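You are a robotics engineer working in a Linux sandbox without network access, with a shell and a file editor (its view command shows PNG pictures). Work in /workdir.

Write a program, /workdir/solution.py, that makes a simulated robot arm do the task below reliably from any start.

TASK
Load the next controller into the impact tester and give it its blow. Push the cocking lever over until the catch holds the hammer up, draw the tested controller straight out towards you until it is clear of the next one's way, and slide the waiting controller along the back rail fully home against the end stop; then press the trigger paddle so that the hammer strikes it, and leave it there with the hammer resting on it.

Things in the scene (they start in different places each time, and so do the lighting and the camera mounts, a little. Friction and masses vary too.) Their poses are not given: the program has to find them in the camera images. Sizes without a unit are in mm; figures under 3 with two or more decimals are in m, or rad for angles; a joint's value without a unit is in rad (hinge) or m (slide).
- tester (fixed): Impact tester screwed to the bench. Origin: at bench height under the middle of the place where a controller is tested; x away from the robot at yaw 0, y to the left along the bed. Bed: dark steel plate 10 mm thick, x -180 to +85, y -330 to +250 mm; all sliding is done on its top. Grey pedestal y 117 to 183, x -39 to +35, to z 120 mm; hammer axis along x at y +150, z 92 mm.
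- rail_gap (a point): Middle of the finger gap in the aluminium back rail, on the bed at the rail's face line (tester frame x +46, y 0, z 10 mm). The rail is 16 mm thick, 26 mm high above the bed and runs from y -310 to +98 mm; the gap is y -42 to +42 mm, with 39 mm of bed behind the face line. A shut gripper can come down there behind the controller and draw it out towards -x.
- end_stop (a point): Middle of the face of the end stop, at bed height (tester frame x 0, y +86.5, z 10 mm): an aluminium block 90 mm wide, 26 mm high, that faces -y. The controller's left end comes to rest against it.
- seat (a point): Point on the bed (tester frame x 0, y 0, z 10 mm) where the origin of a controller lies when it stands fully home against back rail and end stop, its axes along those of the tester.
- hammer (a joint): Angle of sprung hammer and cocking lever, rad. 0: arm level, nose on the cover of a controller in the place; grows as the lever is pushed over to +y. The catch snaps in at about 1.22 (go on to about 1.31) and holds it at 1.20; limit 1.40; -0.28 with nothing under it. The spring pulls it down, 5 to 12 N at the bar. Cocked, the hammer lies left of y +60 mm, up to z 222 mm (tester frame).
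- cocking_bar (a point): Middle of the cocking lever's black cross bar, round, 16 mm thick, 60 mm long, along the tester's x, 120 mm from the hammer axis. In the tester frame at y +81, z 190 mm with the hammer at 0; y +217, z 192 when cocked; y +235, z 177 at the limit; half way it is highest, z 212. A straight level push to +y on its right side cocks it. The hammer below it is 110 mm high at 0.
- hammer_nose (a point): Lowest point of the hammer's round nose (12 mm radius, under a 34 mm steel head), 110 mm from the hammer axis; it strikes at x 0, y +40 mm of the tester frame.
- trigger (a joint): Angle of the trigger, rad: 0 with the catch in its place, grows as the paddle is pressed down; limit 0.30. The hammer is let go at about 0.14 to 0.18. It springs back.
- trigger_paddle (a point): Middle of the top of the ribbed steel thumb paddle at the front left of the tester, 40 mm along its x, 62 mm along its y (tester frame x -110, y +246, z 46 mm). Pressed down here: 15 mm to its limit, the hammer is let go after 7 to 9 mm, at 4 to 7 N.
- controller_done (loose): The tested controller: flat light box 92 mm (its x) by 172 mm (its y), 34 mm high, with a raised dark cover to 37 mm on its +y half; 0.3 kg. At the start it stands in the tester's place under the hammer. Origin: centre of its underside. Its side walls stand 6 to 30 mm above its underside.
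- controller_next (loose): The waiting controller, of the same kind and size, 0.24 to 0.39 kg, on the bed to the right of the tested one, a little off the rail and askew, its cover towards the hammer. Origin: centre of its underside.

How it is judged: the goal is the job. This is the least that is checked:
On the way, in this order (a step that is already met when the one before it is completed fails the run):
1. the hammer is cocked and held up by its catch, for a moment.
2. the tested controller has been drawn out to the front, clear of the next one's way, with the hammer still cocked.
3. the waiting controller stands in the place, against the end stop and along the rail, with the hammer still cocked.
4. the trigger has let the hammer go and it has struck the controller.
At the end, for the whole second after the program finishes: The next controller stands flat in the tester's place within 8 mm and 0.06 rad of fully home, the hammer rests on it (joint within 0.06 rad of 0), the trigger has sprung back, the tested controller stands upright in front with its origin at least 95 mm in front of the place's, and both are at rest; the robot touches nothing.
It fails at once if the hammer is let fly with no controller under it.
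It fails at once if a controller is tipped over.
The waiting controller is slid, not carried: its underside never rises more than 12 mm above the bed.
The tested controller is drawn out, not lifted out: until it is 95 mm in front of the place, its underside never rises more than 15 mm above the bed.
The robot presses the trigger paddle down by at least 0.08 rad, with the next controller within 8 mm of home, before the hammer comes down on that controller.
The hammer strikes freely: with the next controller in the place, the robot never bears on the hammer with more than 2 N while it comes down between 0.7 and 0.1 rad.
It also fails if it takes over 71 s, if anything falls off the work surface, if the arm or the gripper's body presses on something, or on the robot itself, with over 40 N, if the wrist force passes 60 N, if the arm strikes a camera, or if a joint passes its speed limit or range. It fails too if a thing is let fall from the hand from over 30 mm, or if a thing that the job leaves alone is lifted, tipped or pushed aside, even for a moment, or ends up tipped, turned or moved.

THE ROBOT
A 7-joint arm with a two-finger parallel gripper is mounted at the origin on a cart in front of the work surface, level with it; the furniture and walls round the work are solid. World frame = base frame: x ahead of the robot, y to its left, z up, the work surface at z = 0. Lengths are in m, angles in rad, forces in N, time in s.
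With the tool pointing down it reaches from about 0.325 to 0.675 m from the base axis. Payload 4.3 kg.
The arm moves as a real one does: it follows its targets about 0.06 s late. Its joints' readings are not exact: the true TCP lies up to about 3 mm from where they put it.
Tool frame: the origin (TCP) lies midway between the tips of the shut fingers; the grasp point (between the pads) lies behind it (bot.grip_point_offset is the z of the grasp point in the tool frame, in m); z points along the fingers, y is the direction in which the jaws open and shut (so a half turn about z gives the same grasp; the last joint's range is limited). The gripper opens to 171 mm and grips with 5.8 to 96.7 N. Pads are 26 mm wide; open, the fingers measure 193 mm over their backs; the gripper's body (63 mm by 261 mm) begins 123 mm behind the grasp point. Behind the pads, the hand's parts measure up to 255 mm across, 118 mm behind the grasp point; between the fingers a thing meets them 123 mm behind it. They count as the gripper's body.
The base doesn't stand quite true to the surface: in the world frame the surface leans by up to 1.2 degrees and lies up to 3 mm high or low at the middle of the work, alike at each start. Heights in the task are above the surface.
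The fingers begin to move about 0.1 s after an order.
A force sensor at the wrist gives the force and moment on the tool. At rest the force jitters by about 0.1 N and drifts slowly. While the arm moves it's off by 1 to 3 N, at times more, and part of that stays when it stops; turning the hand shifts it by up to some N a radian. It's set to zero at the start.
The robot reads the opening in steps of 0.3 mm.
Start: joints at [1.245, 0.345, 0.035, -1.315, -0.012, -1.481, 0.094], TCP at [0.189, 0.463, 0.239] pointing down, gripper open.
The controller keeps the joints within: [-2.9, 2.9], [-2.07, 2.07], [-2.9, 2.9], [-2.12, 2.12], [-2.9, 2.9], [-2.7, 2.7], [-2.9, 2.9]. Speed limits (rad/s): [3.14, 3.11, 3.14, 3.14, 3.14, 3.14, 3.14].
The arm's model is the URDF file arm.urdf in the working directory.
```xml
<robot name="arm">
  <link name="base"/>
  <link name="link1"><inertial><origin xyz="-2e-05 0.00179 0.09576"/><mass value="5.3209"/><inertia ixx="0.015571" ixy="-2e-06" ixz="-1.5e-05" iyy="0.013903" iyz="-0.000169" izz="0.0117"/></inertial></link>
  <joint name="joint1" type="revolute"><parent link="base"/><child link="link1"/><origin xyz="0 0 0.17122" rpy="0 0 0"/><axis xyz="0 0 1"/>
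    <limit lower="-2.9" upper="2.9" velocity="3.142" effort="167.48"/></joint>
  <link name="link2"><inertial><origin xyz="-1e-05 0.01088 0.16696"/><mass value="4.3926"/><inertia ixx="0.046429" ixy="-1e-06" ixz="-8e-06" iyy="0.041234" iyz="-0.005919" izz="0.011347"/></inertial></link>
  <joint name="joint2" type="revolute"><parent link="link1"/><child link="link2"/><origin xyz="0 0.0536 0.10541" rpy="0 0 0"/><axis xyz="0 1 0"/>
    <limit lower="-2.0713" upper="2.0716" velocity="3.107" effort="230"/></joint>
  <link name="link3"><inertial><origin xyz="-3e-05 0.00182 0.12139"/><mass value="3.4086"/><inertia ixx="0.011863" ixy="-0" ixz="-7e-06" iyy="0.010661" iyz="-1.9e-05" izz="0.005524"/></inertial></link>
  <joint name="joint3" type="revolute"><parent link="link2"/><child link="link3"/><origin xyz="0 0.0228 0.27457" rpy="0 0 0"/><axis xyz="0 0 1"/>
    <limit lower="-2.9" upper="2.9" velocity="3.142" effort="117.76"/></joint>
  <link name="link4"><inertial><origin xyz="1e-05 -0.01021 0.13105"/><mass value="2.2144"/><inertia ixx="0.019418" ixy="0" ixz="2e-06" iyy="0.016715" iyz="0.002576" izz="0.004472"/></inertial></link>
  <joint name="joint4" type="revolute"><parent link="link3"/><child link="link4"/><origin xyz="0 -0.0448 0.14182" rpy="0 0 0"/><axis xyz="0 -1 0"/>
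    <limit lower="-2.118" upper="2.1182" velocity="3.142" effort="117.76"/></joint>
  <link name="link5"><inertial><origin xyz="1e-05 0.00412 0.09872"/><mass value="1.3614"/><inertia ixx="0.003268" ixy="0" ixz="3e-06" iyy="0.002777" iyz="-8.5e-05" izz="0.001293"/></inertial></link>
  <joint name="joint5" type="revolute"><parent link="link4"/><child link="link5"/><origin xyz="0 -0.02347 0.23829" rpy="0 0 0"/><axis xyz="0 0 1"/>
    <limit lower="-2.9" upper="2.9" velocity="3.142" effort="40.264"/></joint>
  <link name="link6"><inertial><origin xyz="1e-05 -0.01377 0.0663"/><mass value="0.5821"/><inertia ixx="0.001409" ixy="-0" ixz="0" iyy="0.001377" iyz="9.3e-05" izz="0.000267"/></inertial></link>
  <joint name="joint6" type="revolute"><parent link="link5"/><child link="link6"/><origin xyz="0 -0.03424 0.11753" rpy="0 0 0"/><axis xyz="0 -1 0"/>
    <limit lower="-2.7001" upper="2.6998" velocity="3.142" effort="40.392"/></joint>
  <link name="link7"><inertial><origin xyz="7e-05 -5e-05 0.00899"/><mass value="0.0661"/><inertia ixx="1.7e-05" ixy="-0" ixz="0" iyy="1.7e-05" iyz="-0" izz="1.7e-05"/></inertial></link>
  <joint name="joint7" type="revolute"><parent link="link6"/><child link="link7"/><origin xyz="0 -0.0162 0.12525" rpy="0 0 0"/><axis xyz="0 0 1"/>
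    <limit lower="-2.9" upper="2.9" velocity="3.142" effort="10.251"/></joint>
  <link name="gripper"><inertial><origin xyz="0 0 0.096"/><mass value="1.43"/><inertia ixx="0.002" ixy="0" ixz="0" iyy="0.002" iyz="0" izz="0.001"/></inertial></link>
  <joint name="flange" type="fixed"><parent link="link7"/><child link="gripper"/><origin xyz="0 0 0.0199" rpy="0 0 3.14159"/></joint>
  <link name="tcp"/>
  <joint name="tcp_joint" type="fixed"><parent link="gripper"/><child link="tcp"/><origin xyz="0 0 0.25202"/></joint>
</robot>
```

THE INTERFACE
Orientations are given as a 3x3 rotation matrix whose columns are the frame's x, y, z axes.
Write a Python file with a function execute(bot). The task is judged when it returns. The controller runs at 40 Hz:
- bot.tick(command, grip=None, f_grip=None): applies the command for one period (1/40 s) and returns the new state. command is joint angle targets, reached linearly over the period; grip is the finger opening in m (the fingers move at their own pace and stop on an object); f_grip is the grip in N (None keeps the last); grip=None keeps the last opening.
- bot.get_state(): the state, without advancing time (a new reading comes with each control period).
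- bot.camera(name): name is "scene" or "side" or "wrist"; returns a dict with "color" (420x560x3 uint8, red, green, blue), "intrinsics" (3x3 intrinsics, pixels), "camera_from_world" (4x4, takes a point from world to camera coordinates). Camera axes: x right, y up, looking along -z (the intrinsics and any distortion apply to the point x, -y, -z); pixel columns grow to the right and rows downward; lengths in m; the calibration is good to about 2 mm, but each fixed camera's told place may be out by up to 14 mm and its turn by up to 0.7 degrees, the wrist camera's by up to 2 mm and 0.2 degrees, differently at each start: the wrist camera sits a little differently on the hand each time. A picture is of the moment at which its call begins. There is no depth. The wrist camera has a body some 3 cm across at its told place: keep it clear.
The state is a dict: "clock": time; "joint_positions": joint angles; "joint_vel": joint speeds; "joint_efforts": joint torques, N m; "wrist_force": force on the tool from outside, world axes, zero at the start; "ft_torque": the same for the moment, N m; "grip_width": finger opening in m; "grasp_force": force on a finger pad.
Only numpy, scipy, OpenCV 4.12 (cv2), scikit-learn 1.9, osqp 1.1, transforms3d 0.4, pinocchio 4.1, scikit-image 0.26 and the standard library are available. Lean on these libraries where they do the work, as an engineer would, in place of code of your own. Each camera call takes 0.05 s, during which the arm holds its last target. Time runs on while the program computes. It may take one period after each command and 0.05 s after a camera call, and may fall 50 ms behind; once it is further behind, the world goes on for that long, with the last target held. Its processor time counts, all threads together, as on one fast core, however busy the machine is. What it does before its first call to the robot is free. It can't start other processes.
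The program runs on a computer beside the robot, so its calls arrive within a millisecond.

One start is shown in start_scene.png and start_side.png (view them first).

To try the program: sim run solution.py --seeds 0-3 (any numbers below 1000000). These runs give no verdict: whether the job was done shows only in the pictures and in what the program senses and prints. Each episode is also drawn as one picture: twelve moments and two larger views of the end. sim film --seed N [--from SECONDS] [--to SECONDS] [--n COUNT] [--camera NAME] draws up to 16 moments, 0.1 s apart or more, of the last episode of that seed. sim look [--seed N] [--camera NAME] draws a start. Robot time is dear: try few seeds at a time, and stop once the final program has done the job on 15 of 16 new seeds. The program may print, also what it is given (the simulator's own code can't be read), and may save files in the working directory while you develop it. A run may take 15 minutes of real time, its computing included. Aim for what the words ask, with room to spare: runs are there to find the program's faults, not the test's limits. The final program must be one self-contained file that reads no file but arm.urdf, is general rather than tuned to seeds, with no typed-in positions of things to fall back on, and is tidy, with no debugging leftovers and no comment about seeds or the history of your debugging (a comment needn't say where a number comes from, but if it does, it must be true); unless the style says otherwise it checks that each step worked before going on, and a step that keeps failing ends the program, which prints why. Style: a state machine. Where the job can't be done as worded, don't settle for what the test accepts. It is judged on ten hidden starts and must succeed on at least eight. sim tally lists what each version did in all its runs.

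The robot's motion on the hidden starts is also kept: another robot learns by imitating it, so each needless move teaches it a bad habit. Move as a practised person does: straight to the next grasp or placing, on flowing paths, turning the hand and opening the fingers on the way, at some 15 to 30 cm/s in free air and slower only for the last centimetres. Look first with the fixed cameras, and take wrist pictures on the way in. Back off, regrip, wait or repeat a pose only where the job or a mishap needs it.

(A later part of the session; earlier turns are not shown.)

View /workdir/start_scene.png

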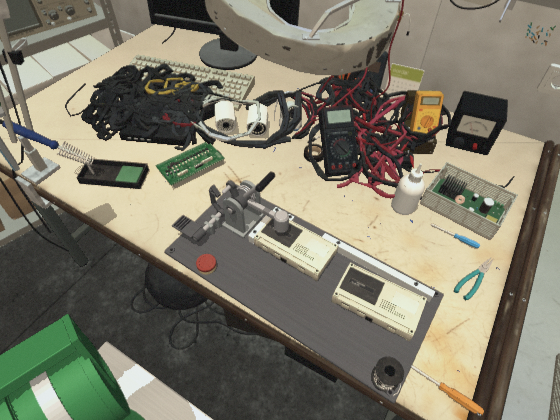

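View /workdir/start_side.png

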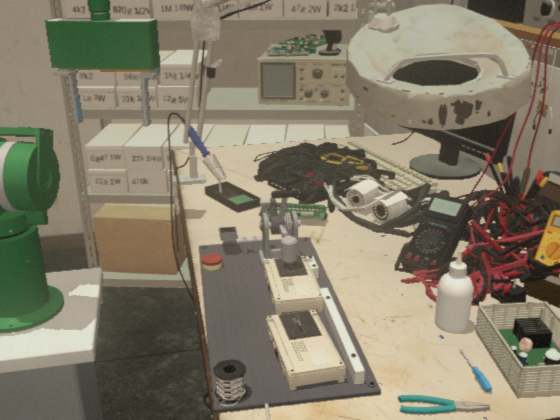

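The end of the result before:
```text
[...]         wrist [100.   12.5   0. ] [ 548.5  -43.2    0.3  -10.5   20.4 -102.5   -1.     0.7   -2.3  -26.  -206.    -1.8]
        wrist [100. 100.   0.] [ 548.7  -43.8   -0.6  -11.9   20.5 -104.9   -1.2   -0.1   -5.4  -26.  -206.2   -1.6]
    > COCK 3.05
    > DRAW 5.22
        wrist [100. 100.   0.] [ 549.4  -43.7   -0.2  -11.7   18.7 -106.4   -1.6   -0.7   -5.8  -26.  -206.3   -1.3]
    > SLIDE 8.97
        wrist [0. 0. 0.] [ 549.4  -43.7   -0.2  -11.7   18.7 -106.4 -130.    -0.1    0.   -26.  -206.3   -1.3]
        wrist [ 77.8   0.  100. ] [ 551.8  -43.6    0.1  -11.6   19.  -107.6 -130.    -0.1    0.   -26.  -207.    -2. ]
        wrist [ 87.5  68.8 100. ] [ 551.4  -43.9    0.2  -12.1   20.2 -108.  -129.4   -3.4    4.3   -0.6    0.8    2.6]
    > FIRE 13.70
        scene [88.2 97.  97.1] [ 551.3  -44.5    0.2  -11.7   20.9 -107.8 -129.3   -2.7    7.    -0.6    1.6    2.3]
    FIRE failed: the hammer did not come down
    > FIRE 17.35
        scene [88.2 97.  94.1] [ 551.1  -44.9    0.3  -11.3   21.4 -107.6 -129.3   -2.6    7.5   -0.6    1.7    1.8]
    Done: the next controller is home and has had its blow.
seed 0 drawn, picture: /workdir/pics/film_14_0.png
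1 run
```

```bash
cd /workdir; cat > dev/tr.py <<'E'
import sys,pickle,glob,numpy as np,cv2
np.set_printoptions(precision=1,suppress=True,linewidth=200)
L=pickle.load(open(sorted(glob.glob('data/run_*.pkl'))[int(sys.argv[1])],'rb'))
a,b,k=float(sys.argv[2]),float(sys.argv[3]),int(sys.argv[4])
for r in [r for r in L['t'] if a<=r[1]<=b][::k]: print(r[0],'%.2f'%r[1],r[2][[0,1,2,5]]*1e3,r[3]*1e3,'F',r[4],'%.0f %.0f'%(r[5]*1e3,r[6]))
t=[v['shot']['color'][...,::-1] for v in L['v'][2:]]
t+=[t[0]*0]*(-len(t)%3)
cv2.imwrite('pics/v.png',np.vstack([np.hstack(t[i:i+3]) for i in range(0,len(t),3)]))
E
python dev/tr.py -1 3 13.2 4;python dev/tr.py -1 13.2 13.8 1; python dev/tr.py -1 15.6 21 2
```

View /workdir/pics/film_14_0.png

View /workdir/pics/v.png

```text
APPROACH 3.00 [  3.9  47.7 172.7   0. ] [  5.7  47.1 175.6] F [-2.   0.4 -0.8] 28 0
COCK 3.10 [  3.9  49.2 172.6   0. ] [  4.7  49.4 173.8] F [ 0.1 -0.6  0. ] 28 0
COCK 3.20 [  3.9  55.5 172.7   0. ] [  4.5  51.4 173.5] F [-0.3 -2.1  0.5] 28 0
COCK 3.30 [  3.9  65.3 176.    0. ] [  3.7  59.  172.5] F [-0.3 -1.8 -1.5] 28 0
COCK 3.40 [  3.9  77.5 182.5  -0. ] [  3.7  68.3 177.6] F [-2.3 -9.5  4.2] 28 4
COCK 3.50 [  3.9  90.5 187.8  -0. ] [  3.7  80.5 184.7] F [ -5.3 -10.7   8.8] 28 5
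COCK 3.60 [  3.9 103.9 191.5  -0. ] [  4.1  93.8 190. ] F [ -5.  -10.2   8.5] 28 5
COCK 3.70 [  3.9 117.8 193.7  -0. ] [  4.6 108.1 193.3] F [-2.8 -9.1  8.8] 28 4
COCK 3.80 [  3.9 131.7 194.2  -0. ] [  5.  122.5 194.8] F [-1.5 -8.2  8.4] 28 3
COCK 3.90 [  3.9 145.7 193.   -0. ] [  5.  136.8 194.5] F [-1.  -7.1  5.8] 28 4
COCK 4.00 [  3.9 159.4 190.3  -0. ] [  5.  150.8 192.4] F [-0.6 -6.7  7.2] 28 4
COCK 4.10 [  3.9 172.7 185.9  -0. ] [  4.7 163.8 189.2] F [ 2.5 -7.9  7.6] 28 3
COCK 4.20 [  3.9 185.4 180.1  -0. ] [  3.5 176.  184. ] F [ 2.2 -7.2  7.3] 28 3
COCK 4.30 [  3.9 195.9 173.8  -0. ] [  2.9 188.3 177.3] F [ 1.3 -6.2  6.4] 28 3
COCK 4.40 [  3.9 202.3 169.2  -0. ] [  2.5 197.2 171. ] F [ 0.1 -5.4  5.6] 28 3
COCK 4.50 [  3.9 205.8 166.6  -0. ] [  2.4 202.5 167. ] F [ 0.6 -5.7  5.7] 28 3
COCK 4.60 [  3.9 206.  166.5  -0. ] [  2.4 204.2 165.6] F [ 0.4 -5.6  6.1] 28 3
COCK 4.70 [  3.9 204.  167.8  -0. ] [  2.4 204.2 165.6] F [-0.1 -5.8  6.4] 28 3
COCK 4.80 [  3.9 198.3 171.5  -0. ] [  2.8 203.1 165.9] F [-4.2 -5.6  4.3] 28 3
COCK 4.90 [  3.9 192.4 175.3  -0. ] [  3.4 197.4 169.1] F [-4.  -6.6  4.8] 28 3
COCK 5.00 [  3.9 186.5 179.1  -0. ] [  3.9 193.1 173. ] F [-0.  -0.5  0.2] 28 0
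COCK 5.10 [  3.9 182.  182.   -0. ] [  3.6 186.5 177.7] F [-1.1 -1.1 -0.1] 28 0
DRAW 5.25 [  3.9 181.4 183.    0. ] [  4.  181.9 181.6] F [-0.3 -1.4  0.6] 28 0
DRAW 5.35 [  3.6 180.8 188.8   0. ] [  2.6 181.1 182.7] F [-0.4 -0.4 -0.8] 29 0
DRAW 5.45 [  2.7 179.5 202.7   0. ] [  1.9 180.  192. ] F [-0.6 -0.7 -0.8] 40 0
DRAW 5.55 [  1.6 177.3 223.1   0. ] [  1.3 178.4 210. ] F [-0.4 -0.2  0.7] 53 0
DRAW 5.65 [  0.7 171.5 238.5   0. ] [  1.  175.7 230.8] F [-0.9 -0.1  2.2] 67 0
DRAW 5.75 [  0.2 160.3 246.6   0. ] [  0.6 168.1 243.4] F [-0.2 -0.   1.8] 81 0
DRAW 5.85 [  0.  142.1 248.7   0. ] [  1.4 154.5 250. ] F [0.9 0.9 1.6] 95 0
DRAW 5.95 [ -0.  116.3 247.6  -0. ] [ -0.3 131.7 250.5] F [0.3 0.3 1.1] 108 0
DRAW 6.05 [ -0.   88.8 243.9  -0.1] [ -0.6 103.6 248.7] F [-0.5 -0.7  1.1] 118 0
DRAW 6.15 [ -0.2  64.8 233.6  -0.5] [ -0.4  76.5 243.5] F [-0.8 -1.1  2.1] 120 0
DRAW 6.25 [ -0.4  44.8 216.6  -1.1] [ -0.3  54.  233.8] F [-1.5 -1.6  2.3] 120 0
DRAW 6.35 [ -0.8  29.6 194.2  -1.9] [ -0.1  35.9 215.9] F [-0.9 -1.9  2.2] 120 0
DRAW 6.45 [ -1.1  18.7 169.6  -2.8] [ -0.2  22.8 191.8] F [-0.6 -0.8  0.6] 120 0
DRAW 6.55 [ -1.5   8.4 144.7  -3.7] [ -1.1  12.7 165.6] F [-1.3 -1.8  0.5] 120 0
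DRAW 6.65 [ -1.9  -1.1 119.3  -4.6] [ -3.7   2.6 138.4] F [ 0.3 -1.2  0.1] 120 0
DRAW 6.80 [-2.1 -8.  92.7 -5.2] [ -3.4  -8.5 103. ] F [-0.9 -2.2 -2.8] 120 0
DRAW 6.90 [ -2.2 -10.1  67.3  -5.4] [  0.9 -10.2  87.4] F [ 0.2 -1.4  4.2] 120 0
DRAW 7.00 [ -2.2 -10.1  47.5  -5.4] [  0.1 -10.3  63. ] F [-0.5 -0.8 -0.4] 120 0
DRAW 7.10 [ -2.2 -10.1  33.2  -5.4] [-0.8 -9.8 45.3] F [-0.6 -0.4  0.7] 120 0
DRAW 7.20 [ -2.2 -10.1  22.8  -5.4] [-0.3 -9.2 32.5] F [-0.4 -0.4  0.3] 120 0
DRAW 7.30 [ -2.2 -10.1  20.   -5.4] [-1.2 -9.  23.8] F [-0.4 -1.1 -0.6] 120 0
DRAW 7.40 [ -2.2 -10.1  20.   -5.4] [-1.6 -9.4 21.7] F [-0.4 -0.9  0.7] 120 0
DRAW 7.50 [ -2.2 -10.1  20.   -5.4] [-1.3 -9.8 21.7] F [-0.1 -1.   0.8] 114 0
DRAW 7.60 [ -2.2 -10.1  20.   -5.4] [ -1.5 -10.   21.4] F [-0.1 -0.7  0.6] 102 0
DRAW 7.70 [ -2.9 -10.1  20.   -5.3] [ -1.8 -10.1  20.9] F [-1.9  0.3  8.8] 92 12
DRAW 7.80 [ -8.6 -10.1  20.   -5.1] [ -1.8 -10.2  20.3] F [ 4.6  2.6 26.3] 92 12
DRAW 7.90 [-21.5 -10.1  20.   -4.6] [ -7.4 -11.1  19.9] F [ 8.   0.8 27.8] 92 12
DRAW 8.00 [-35.5 -10.1  20.   -4. ] [-22.8 -12.4  19.6] F [ 4.1 -0.3 21.1] 92 12
DRAW 8.10 [-49.5 -10.1  20.   -3.4] [-37.7 -13.6  19.4] F [ 4.5 -0.5 18.9] 92 12
DRAW 8.20 [-63.5 -10.1  20.   -2.8] [-51.7 -14.   19.3] F [ 3.6 -0.5 17.6] 92 12
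DRAW 8.30 [-77.5 -10.1  20.   -2.2] [-65.9 -14.1  19.2] F [ 4.5 -0.9 16.5] 92 12
DRAW 8.40 [-91.5 -10.1  20.   -1.6] [-80.2 -14.2  19.1] F [ 3.6 -0.9 16.1] 92 12
DRAW 8.50 [-105.5  -10.1   20.    -1. ] [-94.4 -14.4  18.9] F [ 3.6 -0.4 14.5] 92 12
DRAW 8.60 [-119.2  -10.1   20.    -0.5] [-108.7  -14.5   18.8] F [ 3.8 -1.4 11.9] 92 12
DRAW 8.70 [-128.2  -10.1   20.    -0.1] [-122.1  -14.6   18.8] F [ 1.1 -1.5  9.9] 92 12
DRAW 8.80 [-130.   -10.1   20.     0. ] [-128.8  -14.5   18.8] F [ 0.8 -0.7  7.2] 92 12
DRAW 8.90 [-130.   -10.1   20.     0. ] [-129.1  -14.5   18.8] F [ 0.  -0.8 10. ] 92 12
SLIDE 9.00 [-130.   -10.1   20.7    0. ] [-130.   -14.1   18.4] F [-0.5 -1.1  1. ] 101 0
SLIDE 9.10 [-130.   -10.1   26.4    0. ] [-130.4  -12.8   19.2] F [ 0.4 -0.9 -0.6] 110 0
SLIDE 9.20 [-130.   -10.1   40.4    0. ] [-134.4  -12.2   27.4] F [-0.9 -1.3 -1.2] 112 0
SLIDE 9.30 [-130.   -10.2   60.5   -0. ] [-133.6  -11.9   45.3] F [-0.7 -1.1 -0.6] 112 0
SLIDE 9.40 [-128.9  -13.7   75.1   -0. ] [-131.7  -11.8   65.5] F [-1.6 -1.1  2.7] 112 0
SLIDE 9.55 [-126.1  -22.6   82.7   -0.1] [-128.1  -16.5   79.4] F [-0.3  0.7 -0.1] 112 0
SLIDE 9.65 [-121.   -38.8   84.5   -0.1] [-125.1  -26.7   84.1] F [-0.5 -0.3  1.6] 109 0
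SLIDE 9.75 [-113.5  -62.5   84.2   -0.2] [-117.3  -46.1   86.7] F [-0.8 -0.3  1.1] 97 0
SLIDE 9.85 [-105.1  -89.2   83.7   -0.3] [-109.3  -71.6   86.3] F [-0.7 -0.6  1.3] 83 0
SLIDE 9.95 [ -96.7 -115.9   83.3   -0.4] [-100.9  -98.4   85.5] F [-0.9 -0.1  0. ] 70 0
SLIDE 10.05 [ -88.3 -142.6   82.9   -0.6] [ -92.4 -125.3   85. ] F [-0.7  0.5  0.4] 58 0
SLIDE 10.15 [ -79.9 -169.3   82.4   -0.7] [ -83.8 -152.1   84.7] F [-0.5  0.4  0.1] 56 0
SLIDE 10.25 [ -71.5 -196.    82.    -0.8] [ -75.3 -178.8   84.4] F [-1.9 -0.5  0.8] 56 0
SLIDE 10.35 [ -63.1 -222.7   81.6   -0.9] [ -66.7 -205.5   84.1] F [-0.4 -1.7  0.1] 56 0
SLIDE 10.45 [ -54.7 -249.4   81.2   -1. ] [ -58.1 -232.2   83.8] F [-0.9  0.2  0.1] 56 0
SLIDE 10.55 [ -46.4 -275.9   80.7   -1.1] [ -49.6 -258.9   83.5] F [ 0.  -0.8  1.4] 56 0
SLIDE 10.65 [ -39.6 -297.6   80.3   -1.2] [ -41.6 -284.4   82.9] F [ 0.5 -2.3  1.6] 56 0
SLIDE 10.75 [ -35.2 -311.3   76.6   -1.3] [ -35.8 -303.3   81.1] F [-0.4 -2.8  2. ] 56 0
SLIDE 10.90 [ -32.8 -317.8   67.5   -1.3] [ -34.5 -314.4   72.5] F [-0.3 -0.7  0.9] 56 0
SLIDE 11.00 [ -32.1 -318.6   53.3   -1.3] [ -32.7 -317.1   64. ] F [-0.2 -1.2  1.1] 56 0
SLIDE 11.10 [ -32.1 -317.2   39.3   -1.3] [ -30.1 -318.4   49.8] F [-0.  -1.8  0.2] 56 0
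SLIDE 11.20 [ -32.1 -315.9   26.5   -1.3] [ -31.2 -317.6   35.4] F [-1.2 -0.1 -0.2] 56 0
SLIDE 11.30 [ -32.1 -315.3   20.5   -1.3] [ -32.2 -317.    24.1] F [-0.8 -1.2 -0.2] 56 0
SLIDE 11.40 [ -32.1 -314.6   20.    -1.4] [ -33.  -316.8   20.1] F [0.1 0.2 0.5] 56 0
SLIDE 11.50 [ -32.1 -309.4   20.    -1.7] [ -33.  -314.9   18.9] F [ 0.4 -1.   0.8] 56 0
SLIDE 11.60 [ -29.8 -298.7   20.    -0.6] [ -33.7 -306.1   16.4] F [-1.  -0.8  0.6] 56 0
SLIDE 11.70 [ -25.4 -285.4   20.     1.8] [ -29.6 -293.2   17.3] F [-0.2 -0.9  0.5] 56 0
SLIDE 11.80 [ -21.  -272.1   20.     4.3] [ -23.8 -279.1   18.7] F [ 0.1 -0.3  0.6] 56 0
SLIDE 11.90 [ -16.6 -258.8   20.     6.8] [ -18.9 -265.6   19.5] F [ 0.7 -0.9  0.3] 56 0
SLIDE 12.00 [ -12.1 -245.6   20.     9.2] [ -14.5 -252.6   19.9] F [ 0.3 -1.2 -0.2] 56 0
SLIDE 12.10 [  -7.7 -232.3   20.    11.7] [ -10.1 -239.6   20. ] F [-0.1 -0.7 -0.1] 56 0
SLIDE 12.20 [  -3.6 -218.9   20.    14. ] [  -5.9 -226.4   20.1] F [-0.5 -1.7  1.8] 56 1
SLIDE 12.30 [  -1.9 -205.1   20.    15. ] [  -2.6 -212.7   19.8] F [-0.6 -0.9  0.7] 56 1
SLIDE 12.40 [  -1.8 -191.1   20.    15. ] [  -2.  -198.5   19.6] F [-1.5 -0.8 -0.3] 56 0
SLIDE 12.50 [  -1.8 -177.1   20.    15. ] [  -1.9 -184.2   19.9] F [-0.3  0.1  0.2] 56 0
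SLIDE 12.60 [  -1.8 -163.1   20.    15. ] [  -1.8 -170.2   20.2] F [-0.1 -0.1  0.7] 56 0
SLIDE 12.70 [  -1.8 -149.1   20.    14.8] [  -1.9 -156.2   20.2] F [-0.8 -1.5  0.4] 56 0
SLIDE 12.80 [  -1.8 -135.1   20.    11.7] [  -2.  -142.2   20.1] F [-1.3 -0.8  0.8] 56 1
SLIDE 12.90 [  -1.9 -121.1   20.     6.4] [  -2.  -128.2   20.1] F [-1.1 -1.   0.3] 56 1
SLIDE 13.00 [  -2.  -108.9   20.     1.6] [  -2.  -114.4   20.1] F [-0.4 -0.7  0.8] 56 0
SLIDE 13.10 [  -2.  -103.7   20.    -0. ] [  -1.7 -104.3   20.2] F [-0.1  1.3  0.2] 56 0
SLIDE 13.20 [  -2.  -101.2   20.    -0. ] [  -1.7 -101.3   20.2] F [-0.4 -0.8  1.8] 56 1
SLIDE 13.20 [  -2.  -101.2   20.    -0. ] [  -1.7 -101.3   20.2] F [-0.4 -0.8  1.8] 56 1
SLIDE 13.22 [  -2.  -100.5   20.    -0. ] [  -1.7 -101.    20.2] F [-0.5 -1.4  2. ] 56 1
SLIDE 13.25 [ -2.  -99.9  20.   -0. ] [  -1.7 -100.7   20.2] F [-0.5 -1.4  2.1] 56 1
SLIDE 13.28 [ -2.  -99.3  20.   -0. ] [  -1.8 -100.4   20.2] F [-0.5 -1.6  1.9] 56 1
SLIDE 13.30 [ -2.  -98.7  20.   -0. ] [  -1.8 -100.    20.2] F [-0.2 -1.9  1.9] 56 1
SLIDE 13.32 [ -2. -98.  20.  -0.] [ -1.8 -99.5  20.2] F [-0.4 -1.9  2.4] 56 1
SLIDE 13.35 [ -2.  -97.4  20.   -0. ] [ -1.8 -99.   20.1] F [-0.3 -1.5  2.6] 56 1
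SLIDE 13.38 [ -2.  -96.8  20.   -0. ] [ -1.8 -98.5  20.1] F [-0.3 -1.2  2.4] 56 1
SLIDE 13.40 [ -2.  -96.2  20.   -0. ] [ -1.8 -98.   20.1] F [-0.7 -5.5  2.5] 56 3
SLIDE 13.43 [ -2.  -95.5  20.   -0. ] [ -1.9 -97.8  20.2] F [ -2.2 -12.7   2.7] 56 7
SLIDE 13.45 [ -2.  -96.2  20.   -0. ] [ -2.1 -97.7  20.2] F [ -2.1 -12.9   2.5] 56 7
SLIDE 13.47 [ -2.  -96.8  20.   -0. ] [ -2.1 -97.7  20.2] F [ -1.2 -12.2   1.4] 56 6
SLIDE 13.50 [ -2.  -97.9  20.1  -0. ] [ -2.1 -97.7  20.2] F [ -1.2 -12.    1.4] 56 6
SLIDE 13.53 [ -2.  -99.3  20.1  -0. ] [ -2.1 -97.7  20.2] F [ -1.1 -12.    1.5] 56 6
SLIDE 13.55 [  -1.9 -100.5   20.1   -0. ] [ -2.1 -97.8  20.2] F [-0.7 -9.   1.5] 56 5
SLIDE 13.57 [  -1.9 -101.2   20.1   -0. ] [ -2.1 -97.9  20.1] F [ 0.2 -3.5  2. ] 56 2
SLIDE 13.60 [  -1.9 -101.6   20.1   -0. ] [ -2.2 -98.3  20.1] F [0.2 0.  1. ] 56 0
SLIDE 13.62 [  -1.9 -101.8   20.2   -0. ] [ -2.3 -98.5  20.1] F [-0.1 -0.4  0.6] 56 0
SLIDE 13.65 [  -1.9 -101.8   20.2    0. ] [ -2.3 -98.7  20.1] F [ 0.1 -0.2  0.8] 56 0
FIRE 13.72 [  -1.9 -101.8   20.8    0. ] [ -2.3 -98.8  20.1] F [-0.1 -0.1  0.7] 56 0
FIRE 13.75 [  -1.9 -101.8   21.4    0. ] [ -2.3 -98.9  20. ] F [0.2 0.1 1. ] 56 0
FIRE 13.78 [  -1.9 -101.9   22.6    0. ] [ -2.2 -98.9  20. ] F [0.2 0.1 0.9] 56 0
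FIRE 13.80 [  -1.9 -102.    24.3    0. ] [ -2.1 -99.1  20.1] F [ 0.4 -0.1 -0. ] 56 0
FIRE 15.60 [-110.   176.3  114.5 1138.4] [-109.8  159.4  120.5] F [-4.8 -5.9  1.4] 1 0
FIRE 15.65 [-110.   189.7  113.  1157.6] [-109.2  173.1  119. ] F [-4.5 -6.7  0.6] 1 0
FIRE 15.70 [-110.   203.1  111.6 1176.8] [-108.4  187.   117.5] F [-5.4 -5.5  1.2] 1 0
FIRE 15.75 [-110.   216.2  110.  1195.7] [-107.9  200.6  116. ] F [-4.1 -5.8  0.8] 1 0
FIRE 15.80 [-110.   227.9  107.9 1212.6] [-107.9  213.9  114.4] F [-5.2 -4.7  1.3] 1 0
FIRE 15.85 [-110.   237.4  104.5 1226.1] [-107.8  226.1  112.3] F [-4.7 -4.1  1.4] 1 0
FIRE 15.90 [-110.   244.4  100.1 1236.2] [-108.5  235.8  109.2] F [-4.6 -4.   1.4] 1 0
FIRE 15.95 [-110.   249.3   94.9 1243.2] [-110.1  242.5  104.6] F [-6.  -4.8  1.8] 1 0
FIRE 16.00 [-110.   252.4   88.7 1247.7] [-110.4  247.8   98.7] F [-6.9 -5.8  1.3] 1 0
FIRE 16.05 [-110.   253.8   81.2 1249.7] [-109.   252.4   92.7] F [-5.3 -5.5  1.9] 1 0
FIRE 16.10 [-110.   254.    72.4 1250. ] [-107.6  255.2   85.7] F [-4.4 -4.9  2.2] 1 0
FIRE 16.15 [-110.   254.    64.1 1250. ] [-107.3  255.9   77.2] F [-4.6 -5.5  0.6] 1 0
FIRE 16.20 [-110.   254.    57.6 1250. ] [-107.9  255.6   68.4] F [-5.6 -6.5 -0.4] 1 0
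FIRE 16.25 [-110.   254.    53.2 1250. ] [-108.6  255.3   61.1] F [-5.3 -6.7 -0. ] 1 0
FIRE 16.30 [-110.   254.    50.5 1250. ] [-109.   255.1   55.7] F [-0.1 -0.3 -0.1] 1 0
FIRE 16.35 [-110.   254.    48.5 1250. ] [-109.3  255.    52.2] F [-0.6 -0.2  0.8] 1 0
FIRE 16.40 [-110.   254.    46.5 1250. ] [-109.4  255.    50. ] F [-0.9 -0.1  1.2] 1 0
FIRE 16.45 [-110.   254.    44.5 1250. ] [-109.3  255.1   48. ] F [-0.5  0.3  1.3] 1 0
FIRE 16.50 [-110.   254.    42.5 1250. ] [-109.2  254.8   46.1] F [0.  0.6 1.5] 1 0
FIRE 16.55 [-110.   254.    40.5 1250. ] [-109.1  254.6   44. ] F [-2.1  0.6 11. ] 1 6
FIRE 16.60 [-110.   254.    39.5 1250. ] [-109.1  254.7   42.5] F [-3.9  0.9 16.2] 1 7
FIRE 16.65 [-110.   254.    39.5 1250. ] [-109.1  254.9   41.5] F [-2.8  1.5 12.3] 1 6
FIRE 16.70 [-110.   254.    39.5 1250. ] [-109.1  254.9   41.2] F [-2.4  1.1 10.6] 1 5
FIRE 16.75 [-110.   254.    40.2 1250. ] [-109.1  254.9   41.2] F [-2.3  1.2  9.6] 1 4
FIRE 16.80 [-110.   254.    41.9 1250. ] [-109.1  254.9   41.2] F [-2.   1.1  9.4] 1 4
FIRE 16.85 [-110.   254.    45.9 1250. ] [-109.1  254.9   41.2] F [-1.   1.9  9. ] 1 4
FIRE 16.90 [-110.   254.    51.9 1250. ] [-109.9  254.3   42. ] F [ 1.2  1.2 -0.6] 1 0
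FIRE 16.95 [-110.   254.    59.9 1250. ] [-112.2  252.5   45.5] F [-1.1 -0.9 -1.3] 1 0
FIRE 17.00 [-110.   254.    69.6 1250. ] [-113.   251.7   52.5] F [-0.7 -0.3 -0.2] 1 0
FIRE 17.05 [-110.   254.    78.8 1250. ] [-112.5  251.8   62. ] F [ 0.1 -0.3  1.3] 1 0
FIRE 17.10 [-110.  254.   86. 1250.] [-111.7  252.2   72. ] F [0.4 0.4 2.5] 1 0
FIRE 17.15 [-110.   254.    91.3 1250. ] [-110.8  252.6   80.5] F [-0.7  0.8  3.2] 1 0
FIRE 17.20 [-110.   254.    94.5 1250. ] [-110.3  252.8   86.8] F [ 0.1 -0.1  2.2] 1 0
FIRE 17.25 [-110.   254.    95.7 1250. ] [-110.2  252.9   90.9] F [-0.7  0.1  2.5] 1 0
FIRE 17.30 [-110.  254.   96. 1250.] [-110.   252.9   93.1] F [-0.5  0.3  1.9] 1 0
FIRE 17.40 [-110.   254.    94.7 1250. ] [-110.1  253.    93.7] F [-0.4  0.   1. ] 1 0
FIRE 17.45 [-110.   254.    91.8 1250. ] [-110.1  253.1   93.7] F [-0.5 -0.   1.1] 1 0
FIRE 17.50 [-110.   254.    86.8 1250. ] [-109.7  253.6   93.5] F [-0.7 -0.3  2.2] 1 0
FIRE 17.55 [-110.   254.    79.8 1250. ] [-108.2  254.8   91.2] F [-0.1  1.   2.5] 1 0
FIRE 17.60 [-110.   254.    71.2 1250. ] [-107.5  255.5   85.7] F [-0.2  0.9  1.9] 1 0
FIRE 17.65 [-110.   254.    63.1 1250. ] [-107.7  255.6   77.5] F [-0.1  0.9  1.2] 1 0
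FIRE 17.70 [-110.   254.    56.9 1250. ] [-108.3  255.4   68.8] F [-1.2  0.4  0.5] 1 0
FIRE 17.75 [-110.   254.    52.8 1250. ] [-109.   255.    61.4] F [-0.7  0.3  0.1] 1 0
FIRE 17.80 [-110.   254.    50.2 1250. ] [-109.4  254.9   56.1] F [ 0.4 -0.3  1. ] 1 0
FIRE 17.85 [-110.   254.    48.2 1250. ] [-109.6  254.8   52.5] F [0.4 0.2 0.4] 1 0
FIRE 17.90 [-110.   254.    46.2 1250. ] [-109.6  254.9   50.2] F [0.4 0.2 1.2] 1 0
FIRE 17.95 [-110.   254.    44.2 1250. ] [-109.5  255.    48.1] F [0.3 0.3 2.2] 1 0
FIRE 18.00 [-110.   254.    42.2 1250. ] [-109.5  255.    46. ] F [0.1 0.1 1.9] 1 0
FIRE 18.05 [-110.   254.    40.2 1250. ] [-109.6  255.    43.8] F [ 0.4 -0.2  2. ] 1 0
FIRE 18.10 [-110.   254.    38.2 1250. ] [-109.8  254.9   41.5] F [ 0.  -0.5  1.7] 1 0
FIRE 18.15 [-110.   254.    37.2 1250. ] [-109.8  255.    39.6] F [-0.1  0.2  6. ] 1 2
FIRE 18.20 [-110.   254.    37.2 1250. ] [-109.9  254.9   38.1] F [ 0.1 -0.7  0.5] 1 0
FIRE 18.25 [-110.   254.    37.2 1250. ] [-110.2  254.7   37.4] F [ 0.7 -0.8  1.7] 1 0
FIRE 18.30 [-110.   254.    37.9 1250. ] [-110.2  254.7   37.4] F [ 0.7 -0.5  3. ] 1 1
FIRE 18.35 [-110.   254.    39.7 1250. ] [-110.2  254.7   37.4] F [ 0.6 -0.5  2.7] 1 1
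FIRE 18.40 [-110.   254.    43.6 1250. ] [-110.3  254.7   37.4] F [2.1 0.6 2.7] 1 1
FIRE 18.45 [-110.   254.    49.6 1250. ] [-111.7  253.6   38.5] F [0.8 0.4 0.8] 1 1
FIRE 18.50 [-110.   254.    57.6 1250. ] [-113.1  252.4   43.1] F [ 0.2 -0.8  0.3] 1 0
FIRE 18.55 [-110.   254.    67.4 1250. ] [-113.3  252.1   50.8] F [-0.7 -0.4  0.6] 1 0
FIRE 18.60 [-110.  254.   77. 1250.] [-112.9  252.1   60.5] F [-0.9  0.1  0.8] 1 0
FIRE 18.65 [-110.   254.    84.7 1250. ] [-112.2  252.4   70.8] F [-0.2  0.1  1.6] 1 0
FIRE 18.70 [-110.   254.    90.3 1250. ] [-111.4  252.8   79.7] F [ 0.9 -0.6  2.5] 1 0
FIRE 18.75 [-110.  254.   94. 1250.] [-110.8  253.    86.4] F [ 0.4 -0.5  3.1] 1 0
FIRE 18.80 [-110.   254.    95.6 1250. ] [-110.6  253.1   90.9] F [0.1 0.2 2.8] 1 0
FIRE 18.85 [-110.  254.   96. 1250.] [-110.4  253.2   93.3] F [ 0.3 -0.2  2.3] 1 0
```

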